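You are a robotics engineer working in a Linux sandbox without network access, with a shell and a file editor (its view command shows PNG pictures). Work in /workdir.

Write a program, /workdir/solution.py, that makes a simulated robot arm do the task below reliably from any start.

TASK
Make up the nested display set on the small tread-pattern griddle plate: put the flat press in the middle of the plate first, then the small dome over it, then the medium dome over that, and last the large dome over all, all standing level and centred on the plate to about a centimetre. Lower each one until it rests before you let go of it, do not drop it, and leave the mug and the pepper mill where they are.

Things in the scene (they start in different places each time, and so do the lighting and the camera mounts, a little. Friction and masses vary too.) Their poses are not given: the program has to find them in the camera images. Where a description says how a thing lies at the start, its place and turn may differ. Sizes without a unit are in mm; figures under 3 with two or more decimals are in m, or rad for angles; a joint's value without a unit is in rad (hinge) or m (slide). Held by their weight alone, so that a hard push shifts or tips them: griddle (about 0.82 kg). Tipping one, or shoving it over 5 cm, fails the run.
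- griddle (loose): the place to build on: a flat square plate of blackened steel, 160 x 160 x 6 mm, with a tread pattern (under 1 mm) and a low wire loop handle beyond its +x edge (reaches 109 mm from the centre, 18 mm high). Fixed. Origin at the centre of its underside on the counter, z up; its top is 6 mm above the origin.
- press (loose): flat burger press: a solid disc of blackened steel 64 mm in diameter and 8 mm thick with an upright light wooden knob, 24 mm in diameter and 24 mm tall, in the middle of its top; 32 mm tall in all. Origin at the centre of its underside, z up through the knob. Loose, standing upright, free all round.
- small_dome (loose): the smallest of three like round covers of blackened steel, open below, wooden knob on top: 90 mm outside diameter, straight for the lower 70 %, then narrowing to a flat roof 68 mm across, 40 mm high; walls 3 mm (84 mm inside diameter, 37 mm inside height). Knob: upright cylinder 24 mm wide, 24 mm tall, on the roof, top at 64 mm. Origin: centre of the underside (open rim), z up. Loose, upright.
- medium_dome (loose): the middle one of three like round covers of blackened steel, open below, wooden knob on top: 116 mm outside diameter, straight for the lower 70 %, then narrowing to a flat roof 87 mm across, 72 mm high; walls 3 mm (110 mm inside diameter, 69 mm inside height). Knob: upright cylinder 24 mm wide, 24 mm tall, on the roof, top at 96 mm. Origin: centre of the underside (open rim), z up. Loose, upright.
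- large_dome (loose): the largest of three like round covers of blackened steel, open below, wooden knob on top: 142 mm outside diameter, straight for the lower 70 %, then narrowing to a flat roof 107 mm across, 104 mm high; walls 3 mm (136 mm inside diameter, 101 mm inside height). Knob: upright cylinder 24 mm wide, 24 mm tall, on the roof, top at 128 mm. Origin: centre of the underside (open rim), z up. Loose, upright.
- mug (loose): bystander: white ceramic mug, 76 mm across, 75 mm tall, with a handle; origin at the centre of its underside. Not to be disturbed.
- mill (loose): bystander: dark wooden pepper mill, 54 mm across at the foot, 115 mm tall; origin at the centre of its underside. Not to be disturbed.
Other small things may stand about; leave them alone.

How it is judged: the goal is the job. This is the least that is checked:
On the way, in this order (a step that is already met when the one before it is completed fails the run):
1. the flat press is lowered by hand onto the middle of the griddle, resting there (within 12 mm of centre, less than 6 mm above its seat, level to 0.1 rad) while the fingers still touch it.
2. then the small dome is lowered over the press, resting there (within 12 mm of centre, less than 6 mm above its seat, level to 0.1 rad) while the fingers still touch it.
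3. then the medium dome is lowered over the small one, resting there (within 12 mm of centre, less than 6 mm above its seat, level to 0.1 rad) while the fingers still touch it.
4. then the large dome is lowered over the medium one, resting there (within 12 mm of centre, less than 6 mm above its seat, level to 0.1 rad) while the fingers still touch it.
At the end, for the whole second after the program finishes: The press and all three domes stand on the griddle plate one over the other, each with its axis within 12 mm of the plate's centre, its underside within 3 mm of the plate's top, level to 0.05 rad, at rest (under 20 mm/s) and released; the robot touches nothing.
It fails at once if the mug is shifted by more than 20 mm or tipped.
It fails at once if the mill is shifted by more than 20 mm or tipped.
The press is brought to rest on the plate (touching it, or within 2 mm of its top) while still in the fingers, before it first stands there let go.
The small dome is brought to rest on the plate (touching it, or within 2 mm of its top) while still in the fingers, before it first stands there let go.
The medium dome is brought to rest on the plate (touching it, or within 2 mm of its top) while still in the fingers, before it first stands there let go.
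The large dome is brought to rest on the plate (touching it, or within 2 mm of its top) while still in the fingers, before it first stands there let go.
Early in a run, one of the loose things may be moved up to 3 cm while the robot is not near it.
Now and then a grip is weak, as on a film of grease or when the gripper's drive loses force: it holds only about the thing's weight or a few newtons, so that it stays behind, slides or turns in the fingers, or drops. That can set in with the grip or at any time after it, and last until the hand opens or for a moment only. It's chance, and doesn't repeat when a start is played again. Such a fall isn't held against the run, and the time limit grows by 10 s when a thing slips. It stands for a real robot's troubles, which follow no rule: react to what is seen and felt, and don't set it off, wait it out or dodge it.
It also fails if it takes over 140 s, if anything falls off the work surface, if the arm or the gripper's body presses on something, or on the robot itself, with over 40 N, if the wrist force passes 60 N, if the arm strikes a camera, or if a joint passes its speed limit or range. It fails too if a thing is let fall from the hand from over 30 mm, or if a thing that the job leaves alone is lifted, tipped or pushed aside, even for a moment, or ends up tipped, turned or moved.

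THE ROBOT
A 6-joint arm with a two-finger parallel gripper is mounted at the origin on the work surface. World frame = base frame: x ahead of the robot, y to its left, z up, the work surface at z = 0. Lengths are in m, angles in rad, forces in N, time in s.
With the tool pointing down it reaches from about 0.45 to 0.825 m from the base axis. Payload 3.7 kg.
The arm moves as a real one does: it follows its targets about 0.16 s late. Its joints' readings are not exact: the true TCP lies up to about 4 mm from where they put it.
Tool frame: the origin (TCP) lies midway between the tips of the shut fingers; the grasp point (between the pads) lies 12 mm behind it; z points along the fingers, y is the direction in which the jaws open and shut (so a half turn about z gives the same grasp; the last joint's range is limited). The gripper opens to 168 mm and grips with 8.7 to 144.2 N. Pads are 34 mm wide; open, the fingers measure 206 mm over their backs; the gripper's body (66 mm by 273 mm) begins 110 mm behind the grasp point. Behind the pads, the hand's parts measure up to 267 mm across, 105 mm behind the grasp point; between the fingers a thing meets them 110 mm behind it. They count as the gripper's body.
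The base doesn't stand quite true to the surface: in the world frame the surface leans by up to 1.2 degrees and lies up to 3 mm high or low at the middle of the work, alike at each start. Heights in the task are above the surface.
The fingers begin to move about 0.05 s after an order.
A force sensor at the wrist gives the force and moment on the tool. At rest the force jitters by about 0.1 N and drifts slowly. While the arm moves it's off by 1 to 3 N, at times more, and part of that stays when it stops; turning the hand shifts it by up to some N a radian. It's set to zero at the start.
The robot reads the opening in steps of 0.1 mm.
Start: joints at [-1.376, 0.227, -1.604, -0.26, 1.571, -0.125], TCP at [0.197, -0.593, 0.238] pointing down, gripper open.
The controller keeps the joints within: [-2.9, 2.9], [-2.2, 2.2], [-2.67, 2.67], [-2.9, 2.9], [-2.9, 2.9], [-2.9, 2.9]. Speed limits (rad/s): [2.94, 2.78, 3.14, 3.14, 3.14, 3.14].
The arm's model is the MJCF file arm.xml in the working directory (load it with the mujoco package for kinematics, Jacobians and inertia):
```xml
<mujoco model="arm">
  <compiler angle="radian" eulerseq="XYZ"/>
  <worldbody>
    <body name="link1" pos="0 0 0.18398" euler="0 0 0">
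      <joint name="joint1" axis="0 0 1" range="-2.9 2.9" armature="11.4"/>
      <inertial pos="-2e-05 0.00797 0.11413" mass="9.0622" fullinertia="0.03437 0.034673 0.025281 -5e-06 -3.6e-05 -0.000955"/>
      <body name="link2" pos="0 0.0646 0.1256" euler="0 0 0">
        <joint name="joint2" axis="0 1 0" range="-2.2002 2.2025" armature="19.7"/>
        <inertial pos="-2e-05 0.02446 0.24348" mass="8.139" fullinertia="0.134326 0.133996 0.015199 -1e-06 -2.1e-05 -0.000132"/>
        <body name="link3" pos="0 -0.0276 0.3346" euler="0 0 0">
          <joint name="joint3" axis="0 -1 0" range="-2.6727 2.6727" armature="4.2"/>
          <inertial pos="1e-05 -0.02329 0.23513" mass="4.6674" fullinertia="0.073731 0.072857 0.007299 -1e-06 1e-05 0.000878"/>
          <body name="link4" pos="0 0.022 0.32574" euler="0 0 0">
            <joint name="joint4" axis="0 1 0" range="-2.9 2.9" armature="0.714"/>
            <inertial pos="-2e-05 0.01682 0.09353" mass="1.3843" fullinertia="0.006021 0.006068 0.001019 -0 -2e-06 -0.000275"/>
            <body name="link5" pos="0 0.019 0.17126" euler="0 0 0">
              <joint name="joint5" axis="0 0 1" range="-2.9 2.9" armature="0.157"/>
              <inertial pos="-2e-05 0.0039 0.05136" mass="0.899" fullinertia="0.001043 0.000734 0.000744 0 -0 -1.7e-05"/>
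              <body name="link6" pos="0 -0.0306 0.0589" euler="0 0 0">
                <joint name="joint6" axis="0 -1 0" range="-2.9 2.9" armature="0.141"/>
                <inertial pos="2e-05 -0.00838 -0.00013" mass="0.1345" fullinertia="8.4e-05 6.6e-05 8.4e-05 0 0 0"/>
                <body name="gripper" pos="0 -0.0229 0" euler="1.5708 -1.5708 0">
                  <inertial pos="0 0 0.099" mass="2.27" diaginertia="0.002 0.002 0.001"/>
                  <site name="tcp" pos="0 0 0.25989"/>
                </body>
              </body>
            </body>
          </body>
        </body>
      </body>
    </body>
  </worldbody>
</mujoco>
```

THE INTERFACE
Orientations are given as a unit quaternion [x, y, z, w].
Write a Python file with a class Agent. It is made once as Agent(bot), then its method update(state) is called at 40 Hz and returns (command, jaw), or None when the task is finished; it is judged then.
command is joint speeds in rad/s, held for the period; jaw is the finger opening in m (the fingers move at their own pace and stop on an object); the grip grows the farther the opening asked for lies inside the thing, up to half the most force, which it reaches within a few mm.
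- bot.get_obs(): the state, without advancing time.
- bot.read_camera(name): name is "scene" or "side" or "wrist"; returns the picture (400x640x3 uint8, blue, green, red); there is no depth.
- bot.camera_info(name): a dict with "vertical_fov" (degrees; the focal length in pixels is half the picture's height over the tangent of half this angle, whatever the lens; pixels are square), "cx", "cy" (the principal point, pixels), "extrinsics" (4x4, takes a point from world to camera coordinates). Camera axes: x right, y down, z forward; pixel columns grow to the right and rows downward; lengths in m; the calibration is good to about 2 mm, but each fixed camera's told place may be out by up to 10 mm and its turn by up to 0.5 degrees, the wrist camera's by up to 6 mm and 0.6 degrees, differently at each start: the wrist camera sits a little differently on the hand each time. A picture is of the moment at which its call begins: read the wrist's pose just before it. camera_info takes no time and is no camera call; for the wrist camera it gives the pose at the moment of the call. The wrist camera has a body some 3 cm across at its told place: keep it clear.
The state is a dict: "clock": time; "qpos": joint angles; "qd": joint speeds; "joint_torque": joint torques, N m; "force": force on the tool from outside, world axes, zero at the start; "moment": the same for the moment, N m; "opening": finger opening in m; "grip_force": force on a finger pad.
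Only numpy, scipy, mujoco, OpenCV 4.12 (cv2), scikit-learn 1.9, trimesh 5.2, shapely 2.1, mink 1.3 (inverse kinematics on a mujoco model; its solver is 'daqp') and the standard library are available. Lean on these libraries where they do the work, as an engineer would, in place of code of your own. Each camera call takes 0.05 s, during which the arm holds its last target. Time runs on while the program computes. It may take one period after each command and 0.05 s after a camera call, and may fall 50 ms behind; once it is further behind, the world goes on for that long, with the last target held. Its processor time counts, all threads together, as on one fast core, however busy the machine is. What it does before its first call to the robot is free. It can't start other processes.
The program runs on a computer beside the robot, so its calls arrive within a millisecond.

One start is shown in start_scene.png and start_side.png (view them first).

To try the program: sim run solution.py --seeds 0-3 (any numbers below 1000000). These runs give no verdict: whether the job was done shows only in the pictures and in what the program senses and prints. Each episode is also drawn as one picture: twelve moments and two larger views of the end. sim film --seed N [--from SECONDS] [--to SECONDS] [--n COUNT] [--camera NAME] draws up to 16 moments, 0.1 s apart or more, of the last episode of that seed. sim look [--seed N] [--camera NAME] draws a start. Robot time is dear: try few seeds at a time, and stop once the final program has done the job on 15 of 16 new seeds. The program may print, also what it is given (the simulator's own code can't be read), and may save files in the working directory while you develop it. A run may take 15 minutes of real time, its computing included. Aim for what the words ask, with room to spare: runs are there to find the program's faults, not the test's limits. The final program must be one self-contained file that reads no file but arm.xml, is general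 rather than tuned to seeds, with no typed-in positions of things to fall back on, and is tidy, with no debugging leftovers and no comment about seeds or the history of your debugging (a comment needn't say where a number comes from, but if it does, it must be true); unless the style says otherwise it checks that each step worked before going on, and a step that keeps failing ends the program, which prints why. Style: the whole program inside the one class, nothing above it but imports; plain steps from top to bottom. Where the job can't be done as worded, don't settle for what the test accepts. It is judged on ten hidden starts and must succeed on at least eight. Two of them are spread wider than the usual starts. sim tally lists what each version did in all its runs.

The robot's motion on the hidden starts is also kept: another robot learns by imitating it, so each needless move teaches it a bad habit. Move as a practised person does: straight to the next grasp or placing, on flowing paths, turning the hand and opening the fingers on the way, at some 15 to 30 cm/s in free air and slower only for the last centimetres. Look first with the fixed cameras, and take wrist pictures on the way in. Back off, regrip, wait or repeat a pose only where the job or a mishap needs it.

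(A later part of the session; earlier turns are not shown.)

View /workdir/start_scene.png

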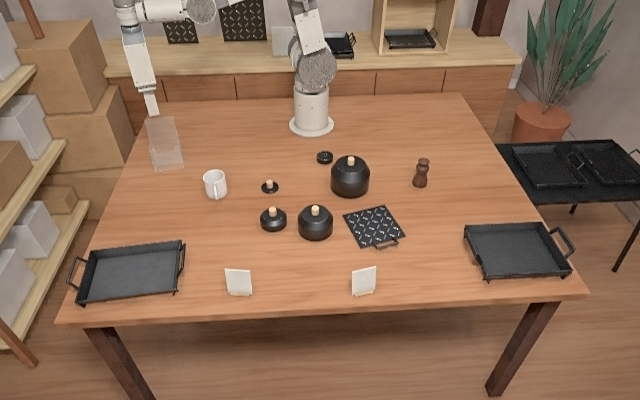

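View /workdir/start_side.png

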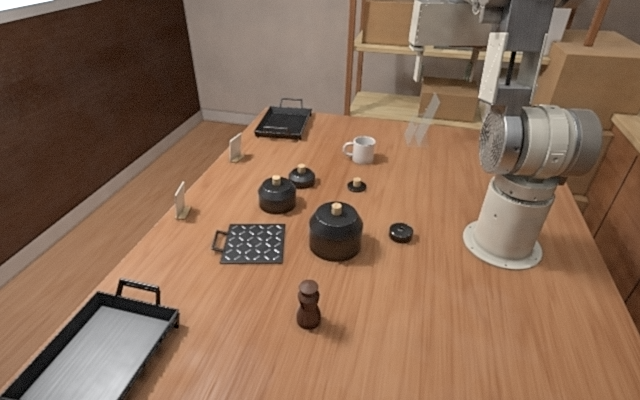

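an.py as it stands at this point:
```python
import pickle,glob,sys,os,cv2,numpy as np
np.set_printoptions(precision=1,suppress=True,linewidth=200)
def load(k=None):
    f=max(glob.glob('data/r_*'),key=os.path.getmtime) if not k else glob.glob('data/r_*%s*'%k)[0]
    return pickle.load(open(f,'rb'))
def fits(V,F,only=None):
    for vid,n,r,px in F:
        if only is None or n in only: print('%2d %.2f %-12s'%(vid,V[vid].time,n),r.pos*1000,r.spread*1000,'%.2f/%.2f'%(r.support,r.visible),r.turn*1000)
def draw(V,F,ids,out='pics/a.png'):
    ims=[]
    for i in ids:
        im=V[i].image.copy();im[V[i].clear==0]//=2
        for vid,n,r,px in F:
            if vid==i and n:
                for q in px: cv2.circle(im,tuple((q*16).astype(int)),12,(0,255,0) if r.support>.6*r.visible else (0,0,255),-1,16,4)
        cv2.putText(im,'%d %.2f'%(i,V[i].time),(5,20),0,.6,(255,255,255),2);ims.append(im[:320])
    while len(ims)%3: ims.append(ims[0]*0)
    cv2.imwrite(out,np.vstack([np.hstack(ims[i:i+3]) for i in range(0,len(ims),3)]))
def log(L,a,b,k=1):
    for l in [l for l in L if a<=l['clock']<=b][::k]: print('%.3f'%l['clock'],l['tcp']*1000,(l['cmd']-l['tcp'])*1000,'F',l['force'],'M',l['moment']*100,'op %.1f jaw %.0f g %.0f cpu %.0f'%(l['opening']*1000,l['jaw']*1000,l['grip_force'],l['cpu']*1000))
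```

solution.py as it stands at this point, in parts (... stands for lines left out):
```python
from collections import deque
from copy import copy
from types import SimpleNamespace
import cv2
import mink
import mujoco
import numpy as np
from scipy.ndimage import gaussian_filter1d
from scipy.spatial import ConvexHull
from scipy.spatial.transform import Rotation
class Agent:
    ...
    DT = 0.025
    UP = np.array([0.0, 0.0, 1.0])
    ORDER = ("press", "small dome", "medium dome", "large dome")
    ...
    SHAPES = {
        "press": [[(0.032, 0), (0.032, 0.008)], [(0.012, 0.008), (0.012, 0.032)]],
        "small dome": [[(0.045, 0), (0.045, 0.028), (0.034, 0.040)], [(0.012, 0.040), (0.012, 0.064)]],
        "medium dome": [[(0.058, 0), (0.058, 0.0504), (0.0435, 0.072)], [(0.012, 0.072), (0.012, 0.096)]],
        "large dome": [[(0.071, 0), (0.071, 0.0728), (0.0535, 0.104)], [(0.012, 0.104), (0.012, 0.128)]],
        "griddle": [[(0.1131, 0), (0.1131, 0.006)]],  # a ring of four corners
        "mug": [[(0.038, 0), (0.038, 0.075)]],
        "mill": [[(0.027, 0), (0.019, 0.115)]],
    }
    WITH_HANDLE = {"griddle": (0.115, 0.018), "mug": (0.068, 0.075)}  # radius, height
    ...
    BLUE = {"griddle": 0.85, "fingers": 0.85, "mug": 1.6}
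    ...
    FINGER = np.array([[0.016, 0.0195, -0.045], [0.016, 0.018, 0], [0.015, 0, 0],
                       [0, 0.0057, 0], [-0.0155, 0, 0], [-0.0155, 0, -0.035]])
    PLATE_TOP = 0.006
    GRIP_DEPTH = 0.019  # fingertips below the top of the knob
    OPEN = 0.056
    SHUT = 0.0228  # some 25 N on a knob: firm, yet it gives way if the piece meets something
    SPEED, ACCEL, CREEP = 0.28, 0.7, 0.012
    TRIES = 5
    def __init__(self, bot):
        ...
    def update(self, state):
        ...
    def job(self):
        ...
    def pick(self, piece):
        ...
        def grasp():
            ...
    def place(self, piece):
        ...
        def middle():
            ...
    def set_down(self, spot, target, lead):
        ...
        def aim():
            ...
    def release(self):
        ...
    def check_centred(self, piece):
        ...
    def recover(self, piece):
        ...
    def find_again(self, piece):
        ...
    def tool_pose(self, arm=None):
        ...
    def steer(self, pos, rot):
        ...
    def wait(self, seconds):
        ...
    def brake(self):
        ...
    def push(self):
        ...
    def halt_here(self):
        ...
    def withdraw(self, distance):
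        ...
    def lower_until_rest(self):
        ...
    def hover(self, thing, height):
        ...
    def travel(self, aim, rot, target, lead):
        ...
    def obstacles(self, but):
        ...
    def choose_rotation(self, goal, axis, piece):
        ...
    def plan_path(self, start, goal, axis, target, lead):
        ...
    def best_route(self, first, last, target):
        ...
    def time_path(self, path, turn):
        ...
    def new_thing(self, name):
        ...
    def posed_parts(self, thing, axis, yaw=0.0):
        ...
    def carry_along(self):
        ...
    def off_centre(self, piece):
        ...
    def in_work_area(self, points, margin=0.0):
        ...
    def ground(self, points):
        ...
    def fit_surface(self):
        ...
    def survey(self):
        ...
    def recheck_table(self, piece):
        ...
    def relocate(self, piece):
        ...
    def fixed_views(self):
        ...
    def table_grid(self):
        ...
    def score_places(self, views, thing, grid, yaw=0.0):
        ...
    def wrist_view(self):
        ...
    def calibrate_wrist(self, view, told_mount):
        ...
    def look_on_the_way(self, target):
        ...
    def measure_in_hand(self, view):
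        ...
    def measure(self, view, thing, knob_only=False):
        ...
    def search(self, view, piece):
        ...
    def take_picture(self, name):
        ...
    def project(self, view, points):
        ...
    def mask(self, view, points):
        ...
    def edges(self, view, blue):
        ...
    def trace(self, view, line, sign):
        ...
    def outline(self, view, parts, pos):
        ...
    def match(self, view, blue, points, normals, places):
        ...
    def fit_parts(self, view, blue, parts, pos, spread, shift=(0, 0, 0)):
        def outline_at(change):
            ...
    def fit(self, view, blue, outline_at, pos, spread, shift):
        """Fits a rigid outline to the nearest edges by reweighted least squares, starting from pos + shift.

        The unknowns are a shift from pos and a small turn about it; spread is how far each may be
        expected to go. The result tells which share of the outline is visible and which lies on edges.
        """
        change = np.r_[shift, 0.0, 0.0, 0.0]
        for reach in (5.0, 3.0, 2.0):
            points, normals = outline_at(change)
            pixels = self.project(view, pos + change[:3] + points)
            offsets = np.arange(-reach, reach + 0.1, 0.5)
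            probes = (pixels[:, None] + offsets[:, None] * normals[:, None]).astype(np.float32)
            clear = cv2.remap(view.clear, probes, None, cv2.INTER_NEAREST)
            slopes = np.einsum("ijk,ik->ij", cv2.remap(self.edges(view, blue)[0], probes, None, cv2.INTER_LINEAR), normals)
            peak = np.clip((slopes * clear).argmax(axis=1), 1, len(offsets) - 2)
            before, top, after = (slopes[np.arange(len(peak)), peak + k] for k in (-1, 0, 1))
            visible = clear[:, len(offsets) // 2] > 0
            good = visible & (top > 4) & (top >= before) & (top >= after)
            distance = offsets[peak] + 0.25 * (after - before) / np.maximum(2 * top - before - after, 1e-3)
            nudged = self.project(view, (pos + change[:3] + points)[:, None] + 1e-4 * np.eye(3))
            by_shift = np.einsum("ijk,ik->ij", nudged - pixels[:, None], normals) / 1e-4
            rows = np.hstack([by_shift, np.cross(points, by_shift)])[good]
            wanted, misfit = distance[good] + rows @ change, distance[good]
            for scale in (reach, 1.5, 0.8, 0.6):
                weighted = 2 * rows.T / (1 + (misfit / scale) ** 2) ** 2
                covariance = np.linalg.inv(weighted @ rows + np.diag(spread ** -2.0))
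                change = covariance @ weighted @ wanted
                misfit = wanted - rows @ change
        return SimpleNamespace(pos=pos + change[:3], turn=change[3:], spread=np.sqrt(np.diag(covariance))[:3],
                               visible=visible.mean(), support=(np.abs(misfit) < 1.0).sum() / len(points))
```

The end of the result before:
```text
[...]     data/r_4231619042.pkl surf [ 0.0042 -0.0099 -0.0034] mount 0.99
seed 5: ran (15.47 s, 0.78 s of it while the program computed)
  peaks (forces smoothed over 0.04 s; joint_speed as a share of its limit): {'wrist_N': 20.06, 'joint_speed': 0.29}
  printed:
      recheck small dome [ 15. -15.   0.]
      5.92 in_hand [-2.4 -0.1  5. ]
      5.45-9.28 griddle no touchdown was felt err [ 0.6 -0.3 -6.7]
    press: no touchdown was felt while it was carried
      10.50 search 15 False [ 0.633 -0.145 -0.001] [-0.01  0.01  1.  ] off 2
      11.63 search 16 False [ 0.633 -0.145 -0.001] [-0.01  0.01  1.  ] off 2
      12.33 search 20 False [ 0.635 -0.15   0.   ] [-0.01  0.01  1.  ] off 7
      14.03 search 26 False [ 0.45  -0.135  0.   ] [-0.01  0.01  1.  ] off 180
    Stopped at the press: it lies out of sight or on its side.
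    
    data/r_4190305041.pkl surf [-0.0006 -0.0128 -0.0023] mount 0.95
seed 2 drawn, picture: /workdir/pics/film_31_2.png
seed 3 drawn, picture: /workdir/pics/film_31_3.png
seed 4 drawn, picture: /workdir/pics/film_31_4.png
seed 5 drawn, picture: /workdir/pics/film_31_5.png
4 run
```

```bash
cd /workdir; python -c "
from an import *
L,V,F=load('4190305041');fits(V,F,['press','hand','griddle']);log(L,4.9,6.3);A=(V,F)
draw(V,F,[4,6,7,10,11,12,13,14,15],'pics/a.png')
L,V,F=load('4231619042');print();log(L,10.6,11.3);fits(V,F,['press','hand'])
L,V,F=load('4234405298');print();fits(V,F,['large dome','hand','griddle']);draw(V,F,[36,37,38,51,52,53,54,55,56],'pics/b.png')"
```

View /workdir/pics/a.png

View /workdir/pics/b.png

```text
 3 3.67 press        [598.7 194.9  13.8] [0.7 1.2 2.1] 0.55/1.00 [0.  0.1 0. ]
 3 3.67 griddle      [ 631.5 -144.1    1.8] [0.2 0.3 0.8] 0.83/0.88 [0.1 0.2 3.8]
 4 4.00 press        [603.4 196.2  22.2] [0.7 0.7 2.1] 0.56/1.00 [ 0.3  0.3 -0. ]
 4 4.00 griddle      [ 631.9 -145.     0.3] [0.2 0.5 0.7] 0.74/0.83 [ 4.8 -0.9  2.6]
 5 4.35 press        [596.4 203.7  -3.5] [0.6 0.3 1.9] 0.62/0.95 [-0.4  0.5  0. ]
 5 4.35 griddle      [ 632.2 -146.5   -0.2] [0.3 0.9 0.8] 0.43/0.57 [ 2.9 -0.3 -0.9]
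 6 4.67 press        [595.4 203.8  -6.2] [0.3 0.2 1. ] 0.91/0.98 [-0.2  0.7  0. ]
 9 5.92 hand         [-3.8 -0.1 20.1] [0.4 0.2 1. ] 0.45/0.46 [ 0.  -0.3  0. ]
10 6.28 hand         [-3.3  0.1 18.9] [0.4 0.2 1. ] 0.44/0.45 [-0.  -0.3 -0. ]
10 6.28 griddle      [ 632.3 -146.6   -0.4] [0.2 0.7 0.7] 0.54/0.67 [ 2.9 -2.  -0.8]
11 6.62 hand         [-3.1  0.  18.6] [0.4 0.2 1.2] 0.43/0.46 [-0.  -0.2 -0. ]
11 6.62 griddle      [ 631.9 -145.2   -0. ] [0.2 0.5 0.6] 0.90/1.00 [ 2.6 -1.4  0.5]
12 6.97 hand         [-2.9  0.1 18.4] [0.3 0.2 1. ] 0.45/0.45 [-0.  -0.3 -0. ]
12 6.97 griddle      [ 631.5 -144.5    0.4] [0.2 0.3 0.6] 0.96/1.00 [ 0.9  1.2 -1.9]
13 7.30 hand         [-3.5 -0.3 19.6] [0.4 0.2 1. ] 0.42/0.45 [-0.  -0.3 -0. ]
13 7.30 griddle      [ 631.1 -144.2    0.9] [0.2 0.2 0.7] 0.76/0.81 [0.2 0.7 1. ]
14 7.65 hand         [-3.8  0.2 21. ] [0.4 0.2 1.2] 0.36/0.45 [-0.1 -0.1  0. ]
14 7.65 griddle      [ 631.1 -144.5   -0. ] [0.3 0.2 0.6] 0.62/0.74 [ 0.4  0.8 -4.3]
19 12.08 griddle      [ 631.1 -144.8    0.7] [0.3 0.3 0.7] 0.65/0.71 [ 0.2  0.2 -3.1]
23 12.68 griddle      [ 631.1 -144.9    0.8] [0.3 0.3 0.7] 0.64/0.69 [0.2 0.4 2.5]
24 13.28 griddle      [ 630.  -144.2   -0.1] [0.2 0.2 0.5] 0.96/1.00 [0.2 0.7 2.7]
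25 13.62 griddle      [ 629.6 -144.1    0.1] [0.2 0.2 0.7] 0.68/0.68 [0.3 0.6 0.4]
4.900 [595.1 205.3  24.7] [  0.6  -1.3 -13.2] F [-2.3 -2.8 -1.6] M [-25.8   8.4  18. ] op 56.0 jaw 56 g 0 cpu 0
4.925 [595.2 205.3  22.5] [  0.4  -1.3 -12.2] F [-2.2 -3.3 -2.2] M [-25.2   9.5  18.4] op 56.0 jaw 56 g 0 cpu 0
4.950 [595.3 205.3  20.4] [  0.3  -1.3 -11. ] F [-2.6 -3.3 -1.2] M [-24.3   9.2  18.4] op 56.0 jaw 56 g 0 cpu 0
4.975 [595.4 205.3  18.6] [ 0.1 -1.4 -9.8] F [-2.9 -3.2 -1.5] M [-24.    9.8  18.1] op 56.0 jaw 56 g 0 cpu 0
5.000 [595.5 205.3  16.9] [ 0.  -1.3 -8.7] F [-2.7 -3.5 -1.5] M [-23.6  10.3  17.7] op 56.0 jaw 56 g 0 cpu 0
5.025 [595.6 205.3  15.4] [-0.1 -1.3 -7.8] F [-2.2 -3.1 -0.8] M [-23.1   8.8  17.3] op 56.0 jaw 56 g 0 cpu 0
5.050 [595.7 205.2  14.1] [-0.2 -1.2 -6.8] F [-2.1 -3.  -1.1] M [-23.5   9.7  16.6] op 56.0 jaw 56 g 0 cpu 0
5.075 [595.7 205.1  12.8] [-0.2 -1.1 -5.6] F [-2.  -2.5 -0.9] M [-24.3   9.9  17.1] op 56.0 jaw 23 g 0 cpu 0
5.100 [595.8 205.   11.8] [-0.3 -1.  -4.6] F [-1.7 -2.7 -0.6] M [-25.3  10.5  17.7] op 56.0 jaw 23 g 0 cpu 59
5.225 [596.  204.5   9. ] [-0.5 -0.6 -1.7] F [-1.9 -4.1 -0.4] M [-25.6  10.7  18.1] op 46.4 jaw 23 g 0 cpu 0
5.250 [596.1 204.5   8.8] [-0.6 -0.5 -1.5] F [-2.  -3.9 -0.2] M [-26.   11.2  17.5] op 42.8 jaw 23 g 0 cpu 0
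5.275 [596.2 204.4   8.7] [-0.7 -0.5 -1.5] F [-1.9 -4.1 -0.2] M [-25.3  10.5  18. ] op 39.2 jaw 23 g 0 cpu 0
5.300 [596.3 204.4   8.7] [-0.8 -0.4 -1.5] F [-1.6 -4.2 -0.4] M [-25.4  10.3  18.2] op 35.3 jaw 23 g 0 cpu 0
5.325 [596.4 204.4   8.8] [-0.9 -0.4 -1.5] F [-1.5 -4.  -0. ] M [-25.8   9.2  17.5] op 31.5 jaw 23 g 0 cpu 0
5.350 [596.5 204.4   8.8] [-1.  -0.4 -1.6] F [-1.7 -3.8 -0.1] M [-25.7   9.9  17.8] op 28.0 jaw 23 g 0 cpu 0
5.375 [596.6 204.4   8.9] [-1.1 -0.4 -1.6] F [-1.9 -4.   0. ] M [-26.3   9.2  17.3] op 25.8 jaw 23 g 0 cpu 0
5.400 [596.6 204.4   8.9] [-1.1 -0.4 -1.6] F [-1.8 -4.  -0.2] M [-28.5   9.4  17.4] op 24.6 jaw 23 g 0 cpu 0
5.425 [596.6 204.4   8.9] [-1.1 -0.4 -1.6] F [-2.1 -4.3  0.5] M [-33.1  14.8  17.7] op 23.9 jaw 23 g 4 cpu 0
5.450 [596.7 204.3   8.9] [-1.2 -0.4 -1. ] F [-2.3 -4.1  1.8] M [-34.   22.6  17.1] op 23.6 jaw 23 g 17 cpu 8
5.475 [596.7 204.3   8.9] [-1.2 -0.4 -0.3] F [-2.6 -4.   2.8] M [-33.9  31.9  16.8] op 23.4 jaw 23 g 23 cpu 1
5.500 [596.7 204.3   8.9] [-1.2 -0.4  0.4] F [-2.8 -4.   4.1] M [-33.1  35.7  16.7] op 23.4 jaw 23 g 25 cpu 0
5.525 [596.7 204.3   8.9] [-1.2 -0.4  2. ] F [-2.9 -4.   4.2] M [-31.4  36.   17.3] op 23.4 jaw 23 g 26 cpu 0
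5.550 [596.7 204.3   8.9] [-1.2 -0.4  3.9] F [-2.7 -4.   4.2] M [-31.9  36.6  17.8] op 23.4 jaw 23 g 26 cpu 0
5.575 [596.7 204.3   8.9] [-1.2 -0.3  6.3] F [-0.6 -3.6  2.6] M [-21.7 -14.3  18. ] op 23.4 jaw 23 g 26 cpu 1
5.600 [596.5 204.3   8.9] [-1.  -0.3  9.1] F [-0.1 -3.8  1.4] M [-29.5 -20.6  19.6] op 23.4 jaw 23 g 26 cpu 1
5.625 [596.1 204.2   8.9] [-0.6 -0.2 12.3] F [-0.9 -4.  -1.1] M [-29.   -8.1  19.2] op 23.4 jaw 23 g 26 cpu 0
5.650 [595.5 204.1   9.1] [-0.  -0.1 15.9] F [-2.4 -4.1 -3.7] M [-26.9   9.1  17.7] op 23.4 jaw 23 g 26 cpu 0
5.675 [594.9 204.    9.6] [ 0.6  0.  19.5] F [-2.1 -4.9 -4.2] M [-28.3  10.3  19. ] op 23.4 jaw 23 g 26 cpu 0
5.700 [594.4 203.9  10.7] [ 1.1  0.1 23.1] F [-1.6 -4.4 -4. ] M [-27.6   9.2  17.8] op 23.4 jaw 23 g 26 cpu 0
5.725 [594.  203.8  12.2] [ 1.5  0.2 26.5] F [-1.2 -2.8 -3.6] M [-25.7   7.5  17.7] op 23.4 jaw 23 g 26 cpu 0
5.750 [593.6 203.7  14.3] [ 1.9  0.3 29.9] F [-1.6 -2.9 -3.7] M [-26.8   8.1  18.9] op 23.4 jaw 23 g 26 cpu 1
5.775 [593.3 203.6  17. ] [ 2.2  0.4 33.2] F [-2.2 -3.5 -3.6] M [-27.4  12.8  18.2] op 23.4 jaw 23 g 26 cpu 0
5.800 [593.1 203.6  20.2] [ 2.3  0.4 36.3] F [-2.5 -4.7 -2.6] M [-28.4  12.1  18.6] op 23.4 jaw 23 g 26 cpu 0
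5.825 [593.1 203.5  24. ] [ 2.3  0.4 39.2] F [-2.4 -5.1 -1.5] M [-27.1  11.   17.6] op 23.4 jaw 23 g 26 cpu 0
5.850 [593.2 203.5  28.4] [ 2.2  0.4 41.9] F [-0.9 -4.8 -1.3] M [-26.6   8.5  17.7] op 23.4 jaw 23 g 26 cpu 0
5.875 [593.3 203.5  33.1] [ 2.1  0.4 44.1] F [-2.7 -5.3 -2.3] M [-25.6   7.8  17.5] op 23.4 jaw 23 g 26 cpu 0
5.900 [593.5 203.5  38.3] [ 1.8  0.1 51.5] F [-2.9 -4.5 -1.9] M [-25.7   6.   17.9] op 23.4 jaw 23 g 26 cpu 1
5.925 [593.7 203.5  44. ] [ 1.8 -0.9 57.2] F [-2.8 -4.7 -2.8] M [-26.2   6.8  18.3] op 23.4 jaw 23 g 26 cpu 18
6.000 [594.2 203.5  63.3] [ 1.5 -1.8 42.9] F [-2.3 -5.5 -3.2] M [-27.1  24.   16.4] op 23.4 jaw 23 g 26 cpu 0
6.025 [594.9 203.6  70.4] [ 0.9 -3.3 40.3] F [-1.8 -5.2 -1.3] M [-24.5   5.5  17.5] op 23.4 jaw 23 g 26 cpu 11
6.050 [595.5 203.7  77.2] [ 0.3 -5.2 37.4] F [-0.8 -4.9 -0.1] M [-19.7  -0.4  16.4] op 23.4 jaw 23 g 26 cpu 0
6.075 [595.9 203.7  83.7] [-0.1 -7.4 34.2] F [-1.4 -4.1  0.9] M [-17.5   5.   18.6] op 23.4 jaw 23 g 26 cpu 1
6.100 [596.2 203.4  89.9] [-0.3 -9.9 31. ] F [-2.1 -2.5 -0.7] M [-13.8   9.7  17.7] op 23.4 jaw 23 g 26 cpu 0
6.125 [596.4 203.   95.7] [ -0.6 -12.9  27.8] F [-2.1 -1.6 -0.8] M [-10.8  10.1  16.8] op 23.4 jaw 23 g 26 cpu 1
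6.150 [596.5 202.3 101.2] [ -0.9 -16.2  24.6] F [-2.1 -1.7 -0.7] M [-8.3 11.4 17.3] op 23.4 jaw 23 g 26 cpu 1
6.175 [596.7 201.2 106.3] [ -1.3 -19.9  21.6] F [-0.7 -3.6  0.3] M [-5.3 10.  17.6] op 23.4 jaw 23 g 26 cpu 0
6.200 [596.9 199.8 110.9] [ -1.6 -23.6  18.8] F [-2.6 -2.9  0.3] M [-2.3  9.1 17.4] op 23.4 jaw 23 g 26 cpu 0
6.225 [596.9 197.9 115. ] [ -1.9 -27.4  16.3] F [-2.5 -1.6  0.1] M [ 1.   8.2 16.8] op 23.4 jaw 23 g 26 cpu 0
6.250 [596.8 195.5 118.5] [ -2.3 -37.8  15.9] F [-2.2 -1.4 -0. ] M [ 3.4  8.6 16.7] op 23.4 jaw 23 g 26 cpu 0
6.275 [596.7 192.6 121.6] [ -2.5 -48.6  15.9] F [-3.8  0.1 -1.7] M [ 2.3 20.5 17.3] op 23.4 jaw 23 g 26 cpu 22

10.608 [718.3 -34.8  43.8] [-0.8 -0.3 -1.4] F [ 4.1 -1.5  0.1] M [ -1.7 -12.6   4.1] op 35.3 jaw 23 g 0 cpu 0
10.633 [718.4 -34.9  43.8] [-0.9 -0.2 -1.4] F [ 3.9 -1.7  0. ] M [ -2.7 -12.1   3.5] op 31.5 jaw 23 g 0 cpu 0
10.658 [718.4 -35.   43.9] [-0.9 -0.2 -1.4] F [ 4.1 -1.6  0.3] M [ -1.6 -12.2   4.1] op 28.0 jaw 23 g 0 cpu 0
10.683 [718.4 -35.   43.9] [-0.9 -0.1 -1.5] F [ 4.  -1.6  0.3] M [ -1.6 -12.7   3.5] op 25.8 jaw 23 g 0 cpu 0
10.708 [718.4 -35.1  43.9] [-0.9 -0.1 -1.4] F [ 4.2 -1.6  0.3] M [ -2.4 -12.2   3.9] op 24.6 jaw 23 g 0 cpu 0
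10.733 [718.4 -35.1  43.8] [-0.9 -0.  -1.4] F [ 4.1 -1.2  0.8] M [  8.  -11.3   3.9] op 23.9 jaw 23 g 2 cpu 0
10.758 [718.5 -35.1  43.9] [-1.  -0.  -0.8] F [ 3.5 -1.2  2.2] M [6.2 6.8 3.7] op 23.6 jaw 23 g 16 cpu 8
10.783 [718.5 -35.1  43.9] [-1.   0.  -0.1] F [ 3.2 -1.2  2.6] M [ 8.8 10.3  3.9] op 23.4 jaw 23 g 22 cpu 0
10.808 [718.5 -35.1  43.8] [-1.   0.   0.6] F [ 3.2 -1.1  3.3] M [11.5 12.3  3.9] op 23.4 jaw 23 g 24 cpu 1
10.833 [718.5 -35.1  43.8] [-1.   0.1  2.1] F [ 3.3 -0.9  3.3] M [15.9 12.9  4.1] op 23.4 jaw 23 g 25 cpu 0
10.858 [718.5 -35.1  43.8] [-1.1  0.1  4.1] F [ 3.2 -0.8  3.4] M [15.1 13.   2.9] op 23.4 jaw 23 g 25 cpu 0
10.883 [718.5 -35.1  43.8] [-1.1  0.2  6.5] F [ 4.4 -1.1  3. ] M [ 11.  -26.8   2.2] op 23.4 jaw 23 g 25 cpu 0
10.908 [718.4 -35.1  43.8] [-1.   0.4  9.3] F [ 5.2 -1.8  2.5] M [ -6.8 -43.7   2.9] op 23.4 jaw 23 g 25 cpu 0
10.933 [718.  -35.   43.8] [-0.6  0.5 12.6] F [ 5.2 -1.3 -0.1] M [ -5.6 -29.1   3.2] op 23.4 jaw 23 g 25 cpu 0
10.958 [717.3 -34.9  43.9] [-0.1  0.8 16.2] F [ 4.9 -1.7 -2.2] M [ -3.1 -16.9   4.5] op 23.4 jaw 23 g 25 cpu 0
10.983 [716.6 -34.8  44.3] [ 0.4  1.4 19.9] F [ 4.7 -0.8 -2.7] M [ -0.2 -13.8   4.3] op 23.6 jaw 23 g 13 cpu 0
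11.008 [716.  -34.7  45.2] [ 0.8  2.3 23.1] F [ 3.4 -0.9 -2.9] M [ 2.  -5.1  3.3] op 23.7 jaw 23 g 8 cpu 0
11.033 [715.5 -34.7  46.7] [ 0.9  3.8 25.1] F [ 4.3 -1.2 -2.4] M [ -3.4 -10.1   3.8] op 23.7 jaw 23 g 7 cpu 0
11.058 [715.3 -34.6  48.9] [ 0.6  5.5 25.8] F [ 3.6 -0.  -2.7] M [ -2.9 -10.9   3.9] op 23.7 jaw 23 g 7 cpu 0
11.083 [715.2 -34.6  51.8] [ 0.1  7.7 25.3] F [ 3.8 -1.7 -1.9] M [-16.  -10.6   4.2] op 23.7 jaw 23 g 6 cpu 1
11.108 [715.4 -34.4  55.2] [-0.8 10.3 23.8] F [ 3.8 -2.4 -2.4] M [-16.6 -11.    4.6] op 23.6 jaw 23 g 6 cpu 0
11.133 [715.7 -34.   59.2] [-2.  13.4 21.5] F [ 4.4 -2.3 -0.4] M [-22.2 -12.4   3. ] op 23.3 jaw 23 g 4 cpu 0
11.158 [716.  -33.3  63.4] [-2.9 14.7 18.3] F [ 4.3 -3.6  0.7] M [-18.4 -16.3   3.7] op 23.1 jaw 23 g 0 cpu 0
11.183 [716.4 -32.3  67.7] [-3.6 14.7 14.5] F [ 4.2 -4.9  0.2] M [-21.  -18.4   4.8] op 23.0 jaw 23 g 0 cpu 0
11.208 [716.7 -30.8  71.8] [-3.9 13.3 10.4] F [ 3.9 -3.4  1.4] M [-19.5 -18.9   4.1] op 22.8 jaw 23 g 0 cpu 0
11.233 [716.9 -29.   75.6] [-4.1 11.4  6.6] F [ 3.8 -2.3  1.6] M [-12.7 -12.3   3.8] op 22.8 jaw 56 g 0 cpu 0
11.258 [717.2 -26.9  79.1] [-4.3  9.3  3.2] F [ 4.4 -1.2  2.8] M [ -4.1 -15.7   4.3] op 22.8 jaw 56 g 0 cpu 0
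11.283 [717.3 -24.8  82. ] [-4.5  7.2  0.3] F [ 4.2 -1.5  2.8] M [  4.3 -14.    4.7] op 22.8 jaw 56 g 0 cpu 0
 3 3.53 press        [565.4 168.7  -9.3] [0.6 1.  1.7] 0.88/1.00 [0.4 0.2 0. ]
 4 3.88 press        [567.  166.9  -7.7] [0.4 0.4 1.1] 0.86/1.00 [ 1.3  0.7 -0. ]
 5 4.23 press        [568.5 165.9  -6.3] [0.4 0.2 1.2] 0.52/0.80 [-0.2  0.4  0. ]
 8 5.61 hand         [-2.8 -0.1 17.9] [0.4 0.2 1.1] 0.42/0.46 [-0.  -0.1 -0. ]
 9 5.96 hand         [-2.9  0.3 17.4] [0.5 0.3 1.2] 0.36/0.46 [ 0.  -0.2  0. ]
10 6.31 hand         [-4.2 -0.  20.7] [0.8 0.3 1.8] 0.26/0.47 [-0.  -0.2 -0. ]
11 7.98 press        [624.5 329.2  -8. ] [0.7 0.4 1.6] 0.68/0.71 [-0.3  0.6 -0. ]
22 14.03 hand         [-0.1  0.  43.7] [0.3 0.2 0.7] 0.42/0.58 [-0. -0.  0.]
23 14.38 hand         [ 0.  -0.  43.7] [0.3 0.2 0.7] 0.48/0.59 [-0.  -0.1 -0. ]
24 14.72 hand         [-0.2 -0.  43.9] [0.2 0.2 0.7] 0.48/0.58 [ 0.  0. -0.]
25 15.07 hand         [-0.5  0.2 44.7] [0.4 0.2 1.1] 0.33/0.59 [ 0. -0.  0.]
26 15.43 hand         [-1.1  0.1 45.7] [0.5 0.3 1.2] 0.27/0.59 [-0.  -0.1  0. ]
39 22.88 hand         [-1.2  0.  78.1] [0.3 0.2 0.6] 0.52/0.64 [-0.  -0.2 -0. ]
40 23.23 hand         [-1.3  0.  78.1] [0.3 0.2 0.6] 0.49/0.64 [-0.2 -0.  -0. ]
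41 23.57 hand         [-1.1 -0.1 78.7] [0.4 0.2 0.8] 0.41/0.64 [ 0.  -0.2 -0. ]
42 23.93 hand         [-1.8  0.6 80.4] [0.5 0.3 1.1] 0.27/0.64 [-0. -0.  0.]
49 29.40 hand         [ -1.2   0.1 109.6] [0.3 0.2 0.6] 0.39/0.63 [ 0.2 -0.8  0. ]
50 29.75 hand         [ -1.6   0.  109.3] [0.3 0.2 0.5] 0.43/0.63 [ 0.1 -0.7 -0. ]
51 30.10 hand         [ -1.5   0.  109.3] [0.3 0.2 0.5] 0.42/0.63 [ 0.1 -0.6 -0. ]
52 30.45 hand         [ -1.9  -0.  109. ] [0.2 0.2 0.6] 0.49/0.62 [ 0.3 -0.2  0. ]
53 30.80 hand         [ -1.9  -0.  108.9] [0.2 0.2 0.5] 0.50/0.62 [ 0.2 -0.1  0. ]
54 31.15 hand         [ -2.    0.1 109.2] [0.2 0.2 0.6] 0.46/0.63 [-0.  -0.2 -0. ]
55 31.50 hand         [ -1.8   0.1 109.1] [0.3 0.2 0.6] 0.34/0.62 [ 0.1  0.3 -0. ]
56 31.85 hand         [ -1.6  -0.  108.8] [0.3 0.2 0.6] 0.38/0.62 [ 0.1  0.3 -0. ]

 3 3.60 griddle      [715.4  -6.7  -1.9] [0.2 0.2 0.5] 0.76/0.78 [  0.2   1.6 -20.3]
 4 3.95 griddle      [716.8  -7.2  -2.7] [0.2 0.2 0.4] 0.96/1.00 [-2.3  6.   2.7]
 8 5.67 hand         [-1.8 -0.1 13.3] [0.4 0.3 1. ] 0.43/0.44 [-0.  -0.2 -0. ]
 9 6.03 hand         [-1.8  0.  13.5] [0.4 0.3 1. ] 0.43/0.44 [-0.  -0.2 -0. ]
 9 6.03 griddle      [717.7  -9.9  -2.1] [0.2 0.3 0.4] 0.89/0.90 [-2.6  3.2 -3.4]
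 9 6.03 large dome   [649.4 275.    1.4] [0.4 0.6 0.9] 0.19/0.39 [-0.6  0.1 -0. ]
10 6.38 hand         [-1.7  0.2 13.1] [0.4 0.3 1. ] 0.39/0.44 [ 0.  -0.2 -0. ]
10 6.38 griddle      [716.4  -9.   -2.2] [0.2 0.2 0.4] 0.99/1.00 [-2.5  3.1 -1.8]
10 6.38 large dome   [648.7 276.3  -3.2] [0.4 0.4 0.6] 0.29/0.56 [-2.7 -2.8 -0. ]
11 6.72 hand         [-5.   0.1 19.5] [0.9 0.4 1.9] 0.25/0.46 [ 0.  -0.3  0. ]
11 6.72 griddle      [716.   -8.8  -2. ] [0.2 0.2 0.5] 0.64/0.78 [-1.3 -0.   2.4]
11 6.72 large dome   [644.6 278.5  -9.6] [0.4 0.6 1. ] 0.19/0.24 [-0.4  0.1  0. ]
12 7.05 hand         [-5.9 -0.2 22.1] [1.  0.4 2.1] 0.18/0.44 [-0.  -0.1  0. ]
12 7.05 griddle      [715.5  -8.4  -2.9] [0.2 0.2 0.4] 0.61/0.74 [-0.8 -0.5 -0.3]
14 9.50 griddle      [713.5  -8.4  -3. ] [0.2 0.3 0.5] 0.62/0.86 [ 1.   1.5 -4.6]
20 11.85 hand         [-0.9  0.6 45.5] [0.3 0.2 0.7] 0.46/0.58 [ 0.1 -0.1 -0. ]
21 12.20 hand         [-0.9  0.6 45.5] [0.3 0.2 0.7] 0.46/0.58 [ 0. -0. -0.]
22 12.55 hand         [-0.8  0.6 45.5] [0.3 0.2 0.7] 0.46/0.58 [ 0.  -0.1  0. ]
22 12.55 griddle      [714.4  -8.   -1. ] [0.3 0.3 0.6] 0.46/0.71 [ 1.5  0.2 -5.9]
23 12.90 hand         [-1.7  0.1 47.4] [0.5 0.3 1.1] 0.37/0.57 [ 0.  -0.1  0. ]
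23 12.90 griddle      [715.7  -8.2  -2.5] [0.2 0.2 0.6] 0.64/0.78 [-0.8 -0.8 10.4]
24 13.25 hand         [-6.5 -0.4 57.4] [0.6 0.3 1.4] 0.24/0.57 [-0.1 -0.3  0. ]
24 13.25 griddle      [715.8  -8.8  -3.5] [0.2 0.2 0.6] 0.62/0.75 [ 0.2  0.4 -1.3]
24 13.25 large dome   [643.6 278.7 -10.7] [0.4 0.5 0.9] 0.27/0.30 [-0.3 -0.3  0. ]
26 16.02 griddle      [712.9  -9.5  -2.5] [0.2 0.4 0.6] 0.81/1.00 [ 1.5  1.8 -1.1]
27 16.38 griddle      [711.6  -9.   -2.6] [0.2 0.6 0.7] 0.49/0.65 [ 0.1  0.4 -1.7]
31 18.43 hand         [-1.5  0.2 78.2] [0.2 0.2 0.6] 0.47/0.63 [-0.   0.2  0. ]
32 18.77 hand         [-1.7  0.2 78.2] [0.2 0.2 0.6] 0.50/0.63 [-0.1  0.2  0. ]
32 18.77 griddle      [710.9  -9.3  -1. ] [0.2 0.7 1. ] 0.47/0.60 [2.6 0.  4.2]
33 19.12 hand         [-1.6  0.2 78.1] [0.2 0.2 0.6] 0.51/0.63 [-0.1  0.2  0. ]
33 19.12 griddle      [713.   -9.6   1.3] [0.2 0.4 1. ] 0.57/0.67 [1.6 0.4 3.1]
34 19.48 hand         [-1.6  0.1 78.2] [0.3 0.2 0.6] 0.44/0.63 [0.  0.2 0. ]
34 19.48 griddle      [714.7  -8.8  -0.9] [0.2 0.2 0.7] 0.79/0.86 [-0.2  0.2 -4.6]
34 19.48 large dome   [644.5 279.6 -10. ] [0.3 0.7 1.1] 0.34/0.37 [-0.2  0.7 -0. ]
35 19.82 hand         [-1.8  0.2 78.5] [0.4 0.2 0.7] 0.35/0.63 [0.  0.3 0. ]
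35 19.82 griddle      [716.2  -9.3  -2.5] [0.2 0.2 0.9] 0.61/0.65 [0.  0.3 0.7]
35 19.82 large dome   [645.  277.6  -9.2] [0.3 0.5 0.6] 0.70/0.92 [-2.1  4.   0. ]
36 20.18 hand         [-2.1  0.2 79.1] [0.5 0.2 0.9] 0.28/0.64 [-0.   0.2  0. ]
36 20.18 griddle      [715.8  -9.4  -3.9] [0.2 0.2 0.9] 0.60/0.62 [ 0.2  0.3 -1.2]
36 20.18 large dome   [644.5 277.4  -9.3] [0.3 0.5 0.6] 0.45/0.62 [-1.8  2.2 -0. ]
39 22.54 griddle      [715.5  -9.6  -3.6] [0.2 0.2 0.7] 0.72/0.79 [ 0.3  1.2 -3.4]
39 22.54 large dome   [644.2 277.7  -9.3] [0.4 0.5 0.7] 0.37/0.50 [-1.4  1.5 -0. ]
43 26.02 large dome   [644.9 277.8  -8. ] [0.3 0.4 0.4] 0.81/1.00 [-3.6  1.7 -0. ]
43 26.02 griddle      [716.2  -8.4  -2.9] [0.2 0.3 0.7] 0.75/0.83 [-0.4  0.2  6.6]
44 26.37 large dome   [645.9 278.1  -8. ] [0.3 0.3 0.6] 0.72/0.96 [-2.8  1.8 -0. ]
44 26.37 griddle      [717.3  -8.9  -2.2] [0.3 0.7 1.2] 0.46/0.57 [-0.2 -0.5  1.6]
45 26.72 large dome   [647.  277.7  -8.7] [0.4 0.3 0.7] 0.57/0.87 [-1.6  2.3  0. ]
45 26.72 griddle      [718.   -9.1  -1.2] [0.4 0.9 1.2] 0.50/0.56 [-0.6 -0.8 -3.3]
48 28.39 hand         [ -0.9   0.1 108.4] [0.2 0.2 0.5] 0.50/0.67 [ 0.1 -0.5  0. ]
48 28.39 griddle      [717.7 -10.5  -0.3] [0.2 0.6 1. ] 0.57/0.69 [-0.  -0.6 -2.1]
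49 28.74 hand         [ -1.2  -0.3 109.3] [0.3 0.3 0.8] 0.35/0.65 [-0.3 -0.2  0. ]
49 28.74 griddle      [717.2 -11.   -1.2] [0.3 0.6 1.1] 0.58/0.67 [ 0.9 -0.   1.6]
50 29.09 hand         [ -0.9   0.1 108.3] [0.3 0.2 0.5] 0.42/0.67 [-0.1 -0.2  0. ]
50 29.09 griddle      [716.7 -11.2  -2.3] [0.3 0.6 1.5] 0.38/0.40 [0.4 0.2 0.9]
51 29.44 hand         [ -0.5   0.2 108. ] [0.3 0.2 0.5] 0.38/0.67 [ 0.1 -0.1 -0. ]
51 29.44 griddle      [715.9 -10.9  -3.7] [0.3 0.4 2. ] 0.38/0.40 [0.2 0.2 1.5]
52 30.99 large dome   [715.9 -11.1  -1. ] [1.  0.7 1.8] 0.36/0.64 [-0.1  0.5 -0. ]
54 32.10 large dome   [712.3 -12.7 -10. ] [1.  0.6 2.5] 0.93/1.00 [-0.2  0.6 -0. ]
54 32.10 griddle      [715.7  -9.8  -3.7] [0.2 0.3 1.1] 0.58/0.83 [ 0.6  0.6 -4.9]
55 32.45 large dome   [711.8 -12.2  -9.1] [0.8 0.5 1.8] 0.94/1.00 [-0.1  0.   0. ]
55 32.45 griddle      [715.6  -9.2  -4. ] [0.2 0.2 0.9] 0.58/0.82 [ 0.5  0.5 -1. ]
57 33.70 large dome   [714.  -12.4  -9.6] [0.9 0.6 2.4] 0.96/1.00 [-0.1  0.5 -0. ]
57 33.70 griddle      [715.9  -9.5  -3.4] [0.2 0.3 0.9] 0.61/0.86 [0.4 0.4 0.8]
59 35.24 large dome   [715.8 -12.6  -8.8] [0.9 0.6 2.4] 0.93/1.00 [-0.1  0.6 -0. ]
59 35.24 griddle      [716.   -9.5  -3.1] [0.2 0.3 0.9] 0.60/0.85 [0.2 0.5 1.6]
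61 36.82 large dome   [717.3 -12.6  -9.6] [0.9 0.6 2.5] 0.93/1.00 [ 0.2  0.7 -0. ]
61 36.82 griddle      [716.   -9.6  -3.4] [0.2 0.3 0.9] 0.62/0.83 [ 0.3  0.6 -0.1]
62 37.14 large dome   [716.6 -12.5  -9.3] [0.8 0.5 1.8] 0.94/1.00 [ 0.3 -0.  -0. ]
62 37.14 griddle      [715.7  -9.1  -3.5] [0.2 0.2 0.8] 0.54/0.81 [0.  0.2 0. ]
```

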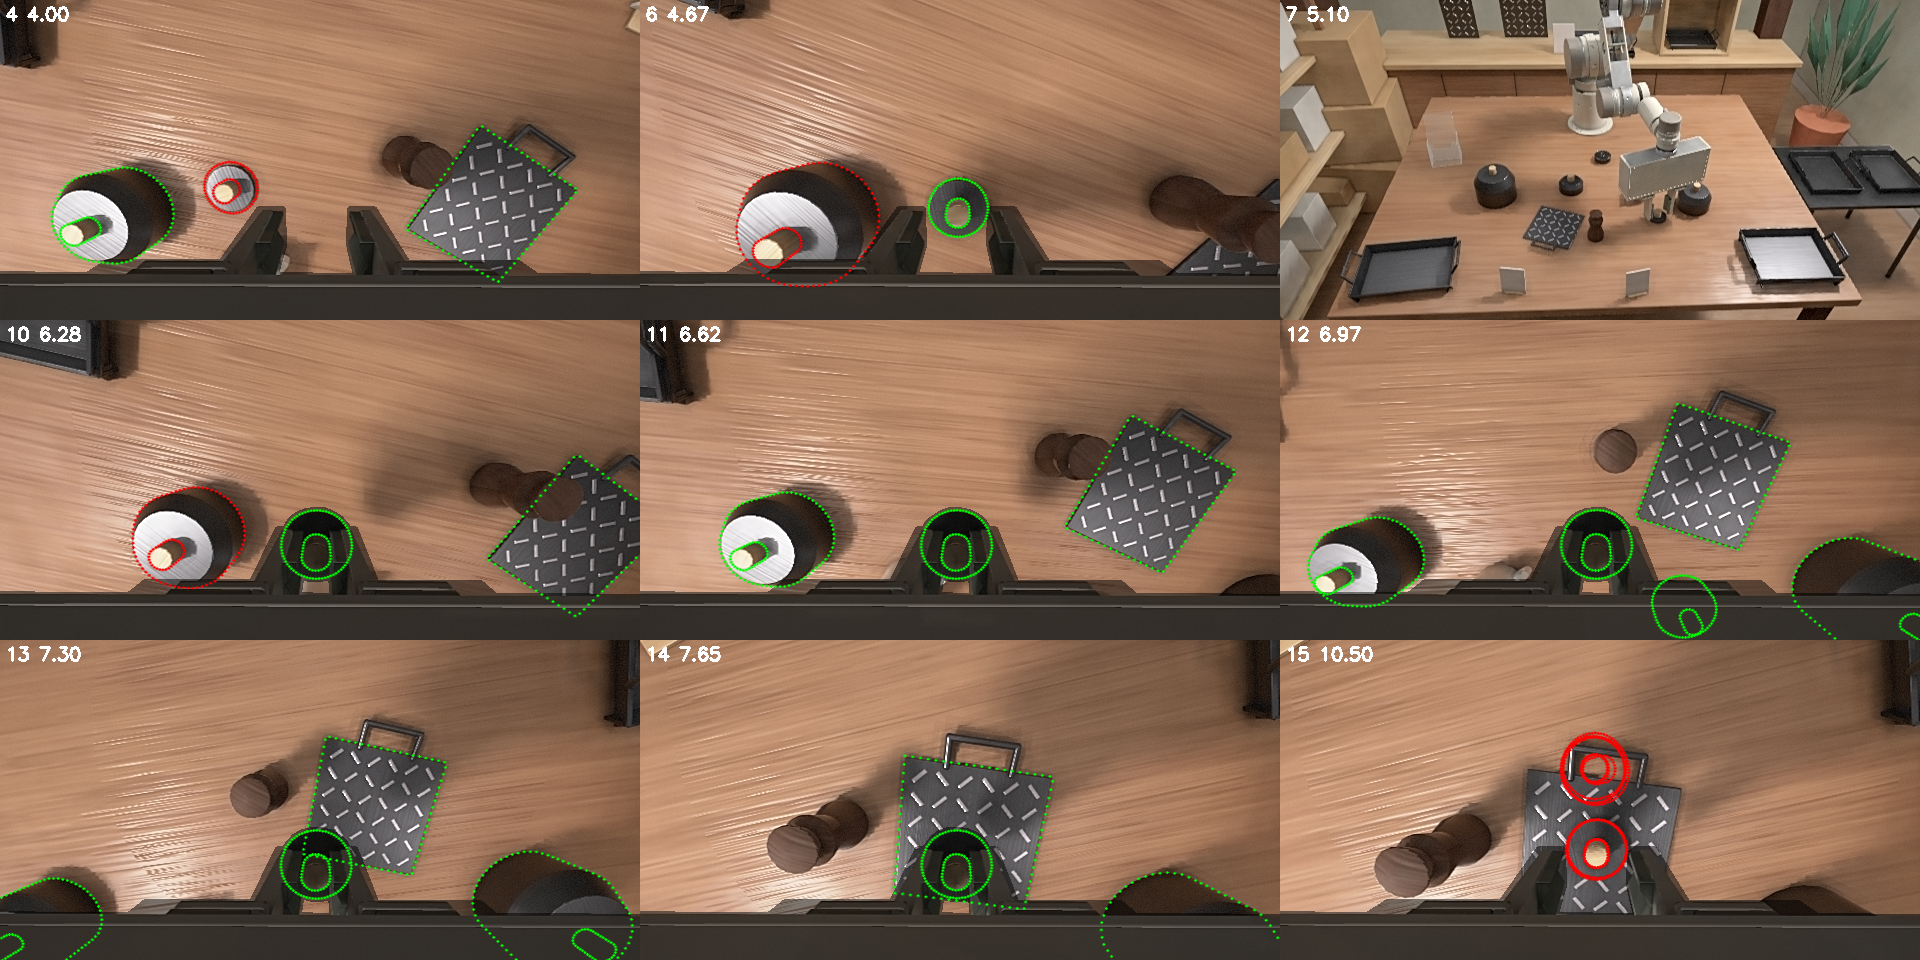

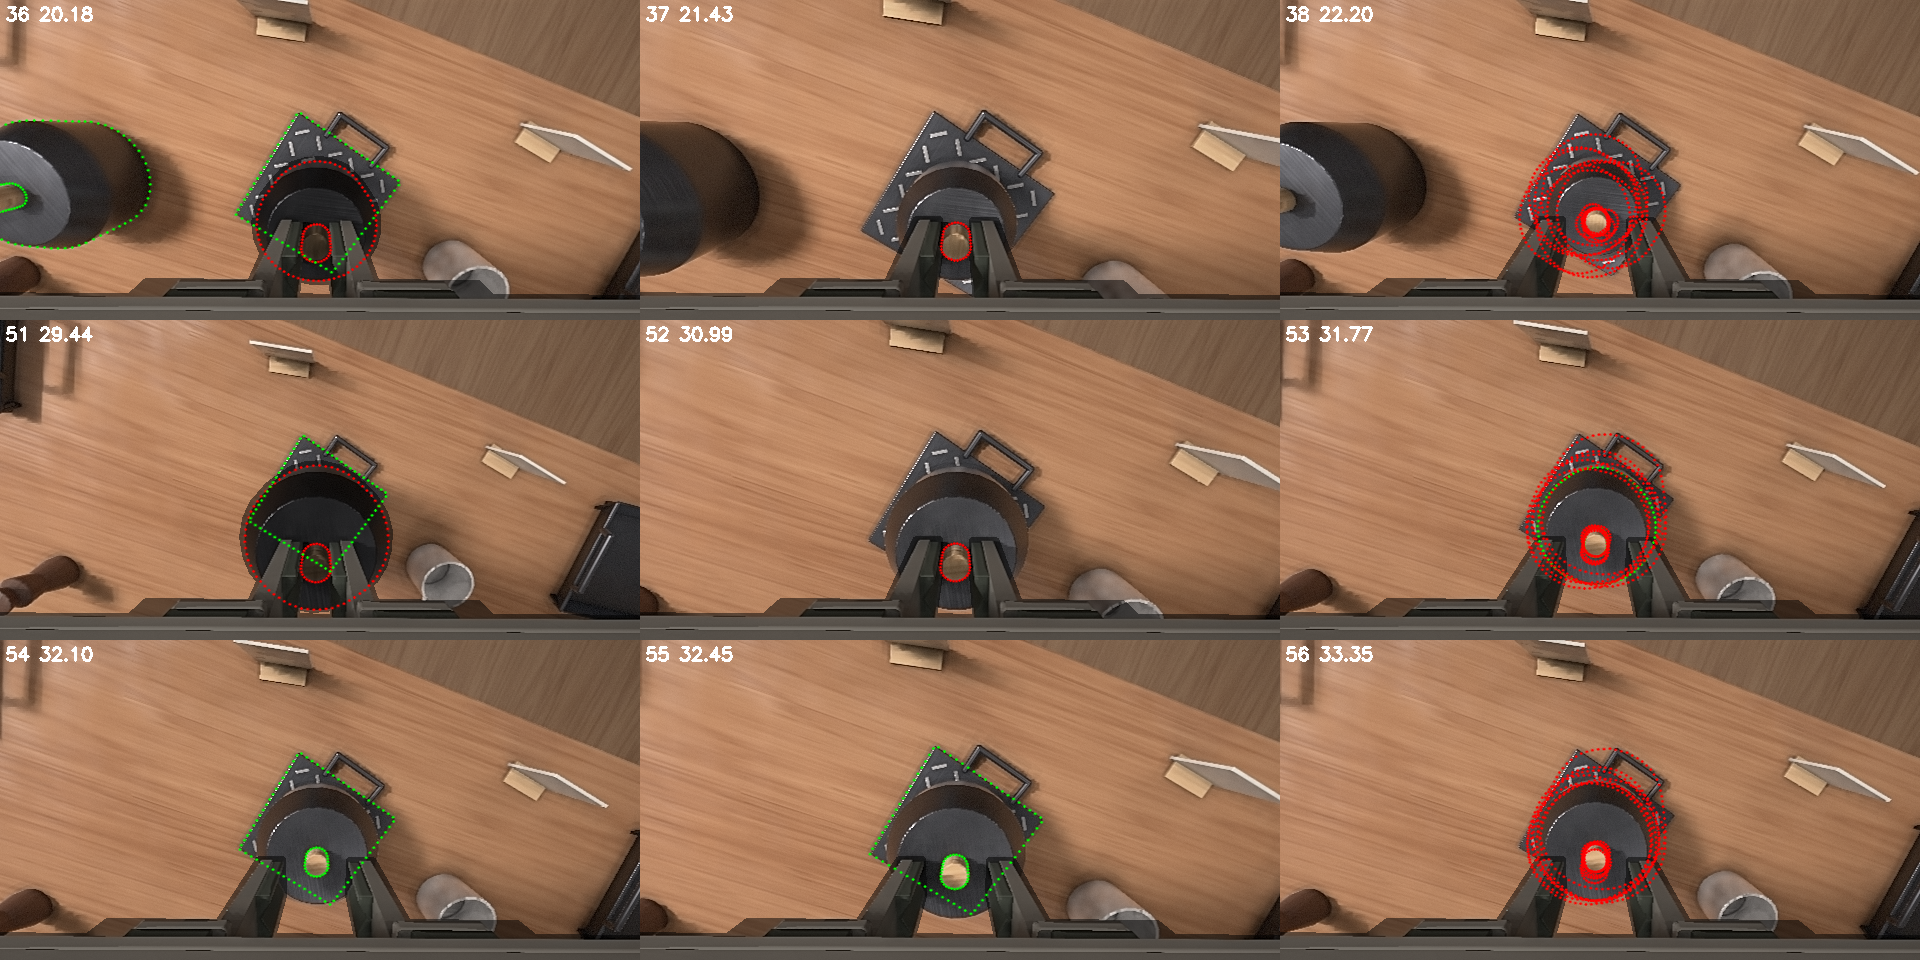

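```bash
cd /workdir; cat > bias.py <<'E'
from an import *
from solution import Agent
from scipy.optimize import least_squares
a=Agent(None)
for k in ('4234405298','4205125020','4231619042','4190305041'):
    L,V,F=load(k)
    for name in a.ORDER+('griddle',):
        th=a.things[name];t0=min([l['clock'] for l in L if l['held']==name]+[99])
        obs=[]
        for vid,n,r,px in F:
            if n!=name or V[vid].time>t0 or r.support<.7*r.visible or r.support<.45: continue
            v=V[vid];yaw=0
            if name=='griddle':
                yaw=max(np.arange(0,np.pi/2,.004),key=lambda y:a.match(v,.85,*a.outline(v,a.posed_parts(th,a.UP,y),r.pos),r.pos[None])[0])
            ax=np.array([0,.013,1]);parts=a.posed_parts(th,ax/np.linalg.norm(ax),yaw)
            for i in range(len(parts)):
                P,N=a.outline(v,[p if j==i else None for j,p in enumerate(parts)],r.pos)
                px=a.project(v,P+r.pos);o=np.arange(-2.5,2.6,.1);pr=(px[:,None]+o[:,None]*N[:,None]).astype(np.float32)
                s=np.einsum('ijk,ik->ij',cv2.remap(a.edges(v,th.blue)[0],pr,None,cv2.INTER_CUBIC),N);c=cv2.remap(v.clear,pr,None,0).all(1)
                g=c&(s.max(1)>4)&(s.argmax(1)%50>0);obs.append((v,P[g],N[g],(px+o[s.argmax(1)][:,None]*N)[g],i))
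            p0=r.pos
        if len(obs)<3: continue
        def f(x,b=1): return np.concatenate([((a.project(v,P+p0+x[:3]/1000)-M)*N).sum(1)+b*x[3+i] for v,P,N,M,i in obs]+[x[3:]*.01])
        r=least_squares(f,np.zeros(5),loss='cauchy',f_scale=.5);r0=least_squares(f,np.zeros(5),loss='cauchy',f_scale=.5,args=(0,))
        print(k,'%-12s'%name,len(obs),p0*1000+r.x[:3],'bias %.2f %.2f'%tuple(r.x[3:]),'nobias z %.1f'%(p0[2]*1000+r0.x[2]),'sd %.1f'%(.5*np.sqrt(np.linalg.inv(r.jac.T@r.jac+1e-6*np.eye(5))[2,2])))
    for i in range(1,len(L)):
        if L[i]['held']!=L[i-1]['held']: print('    ',L[i]['held'] or 'down',L[i]['tcp']*1000,end='')
    print()
E
python bias.py
```

```text
4234405298 press        6 [479.  200.8  -5.8] bias -0.11 0.37 nobias z -6.2 sd 0.4
4234405298 small dome   4 [ 403.4 -184.2    5.4] bias -1.12 0.98 nobias z -2.0 sd 1.5
4234405298 medium dome  12 [ 498.6 -406.4    4.9] bias -0.52 0.89 nobias z 4.5 sd 0.2
4234405298 large dome   6 [644.5 278.9  -9.8] bias 0.28 0.36 nobias z -9.1 sd 0.3
4234405298 griddle      27 [716.   -9.1  -2.2] bias -0.07 0.00 nobias z -2.4 sd 0.1
     press [479.9 201.2   5.4]     down [717.7  -7.9  13.1]     small dome [ 401.5 -183.9   44.1]     down [717.6  -7.8  47.3]     medium dome [ 496.6 -406.7   79.7]     down [717.9  -8.1  80.5]     medium dome [717.2 -10.2  76.9]     down [719.1  -7.5  78.5]     large dome [647.5 279.1 101.7]     down [716.9  -9.1 111.1]
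4205125020 small dome   6 [407.8 448.4  -7.9] bias -0.25 0.50 nobias z -8.8 sd 0.3
4205125020 medium dome  18 [570.4 323.7  -5.3] bias -0.48 0.70 nobias z -6.1 sd 0.1
4205125020 large dome   24 [525.6 122.7  -3.1] bias -0.23 0.69 nobias z -3.7 sd 0.1
4205125020 griddle      10 [430.6 -62.4  -0.2] bias -0.12 0.00 nobias z -0.5 sd 0.2
     press [ 484.5 -325.7   18.3]     down [433.  -64.2  21.7]     small dome [408.7 449.5  36.9]     down [432.7 -61.9  49.4]     medium dome [570.6 324.7  69.8]     down [432.3 -61.8  81. ]     large dome [527.  124.1 104.6]     down [432.3 -61.6 113.1]
4231619042 press        4 [567.3 165.9  -4.3] bias -0.19 0.75 nobias z -6.5 sd 0.9
4231619042 small dome   14 [718.7 -35.1  -0.8] bias -0.29 0.81 nobias z -1.4 sd 0.1
4231619042 large dome   6 [ 570.9 -220.     2.6] bias -0.60 1.00 nobias z 0.1 sd 0.3
4231619042 griddle      28 [622.6 329.   -7.2] bias -0.13 0.00 nobias z -7.3 sd 0.1
     press [569.5 166.4   8. ]     down [627.8 331.2  11.9]     small dome [718.5 -35.1  43.9]     down [716.9 -29.   75.6]     small dome [714.1 -34.5  40.8]     down [626.3 330.7  42.5]     medium dome [409.  443.4  69.4]     down [415.1 440.6 103. ]     medium dome [408.4 440.6  69.3]     down [626.6 331.1  76.1]     large dome [ 569.6 -219.4  109.2]     down [625.9 330.8 108.4]
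4190305041 large dome   4 [ 469.  -352.1    3.5] bias -0.38 1.00 nobias z 1.6 sd 0.5
4190305041 griddle      11 [ 631.4 -144.7    0.5] bias -0.05 0.00 nobias z 0.4 sd 0.2
     press [596.7 204.3   8.9]     down [ 636.3 -145.7   18.9]
```

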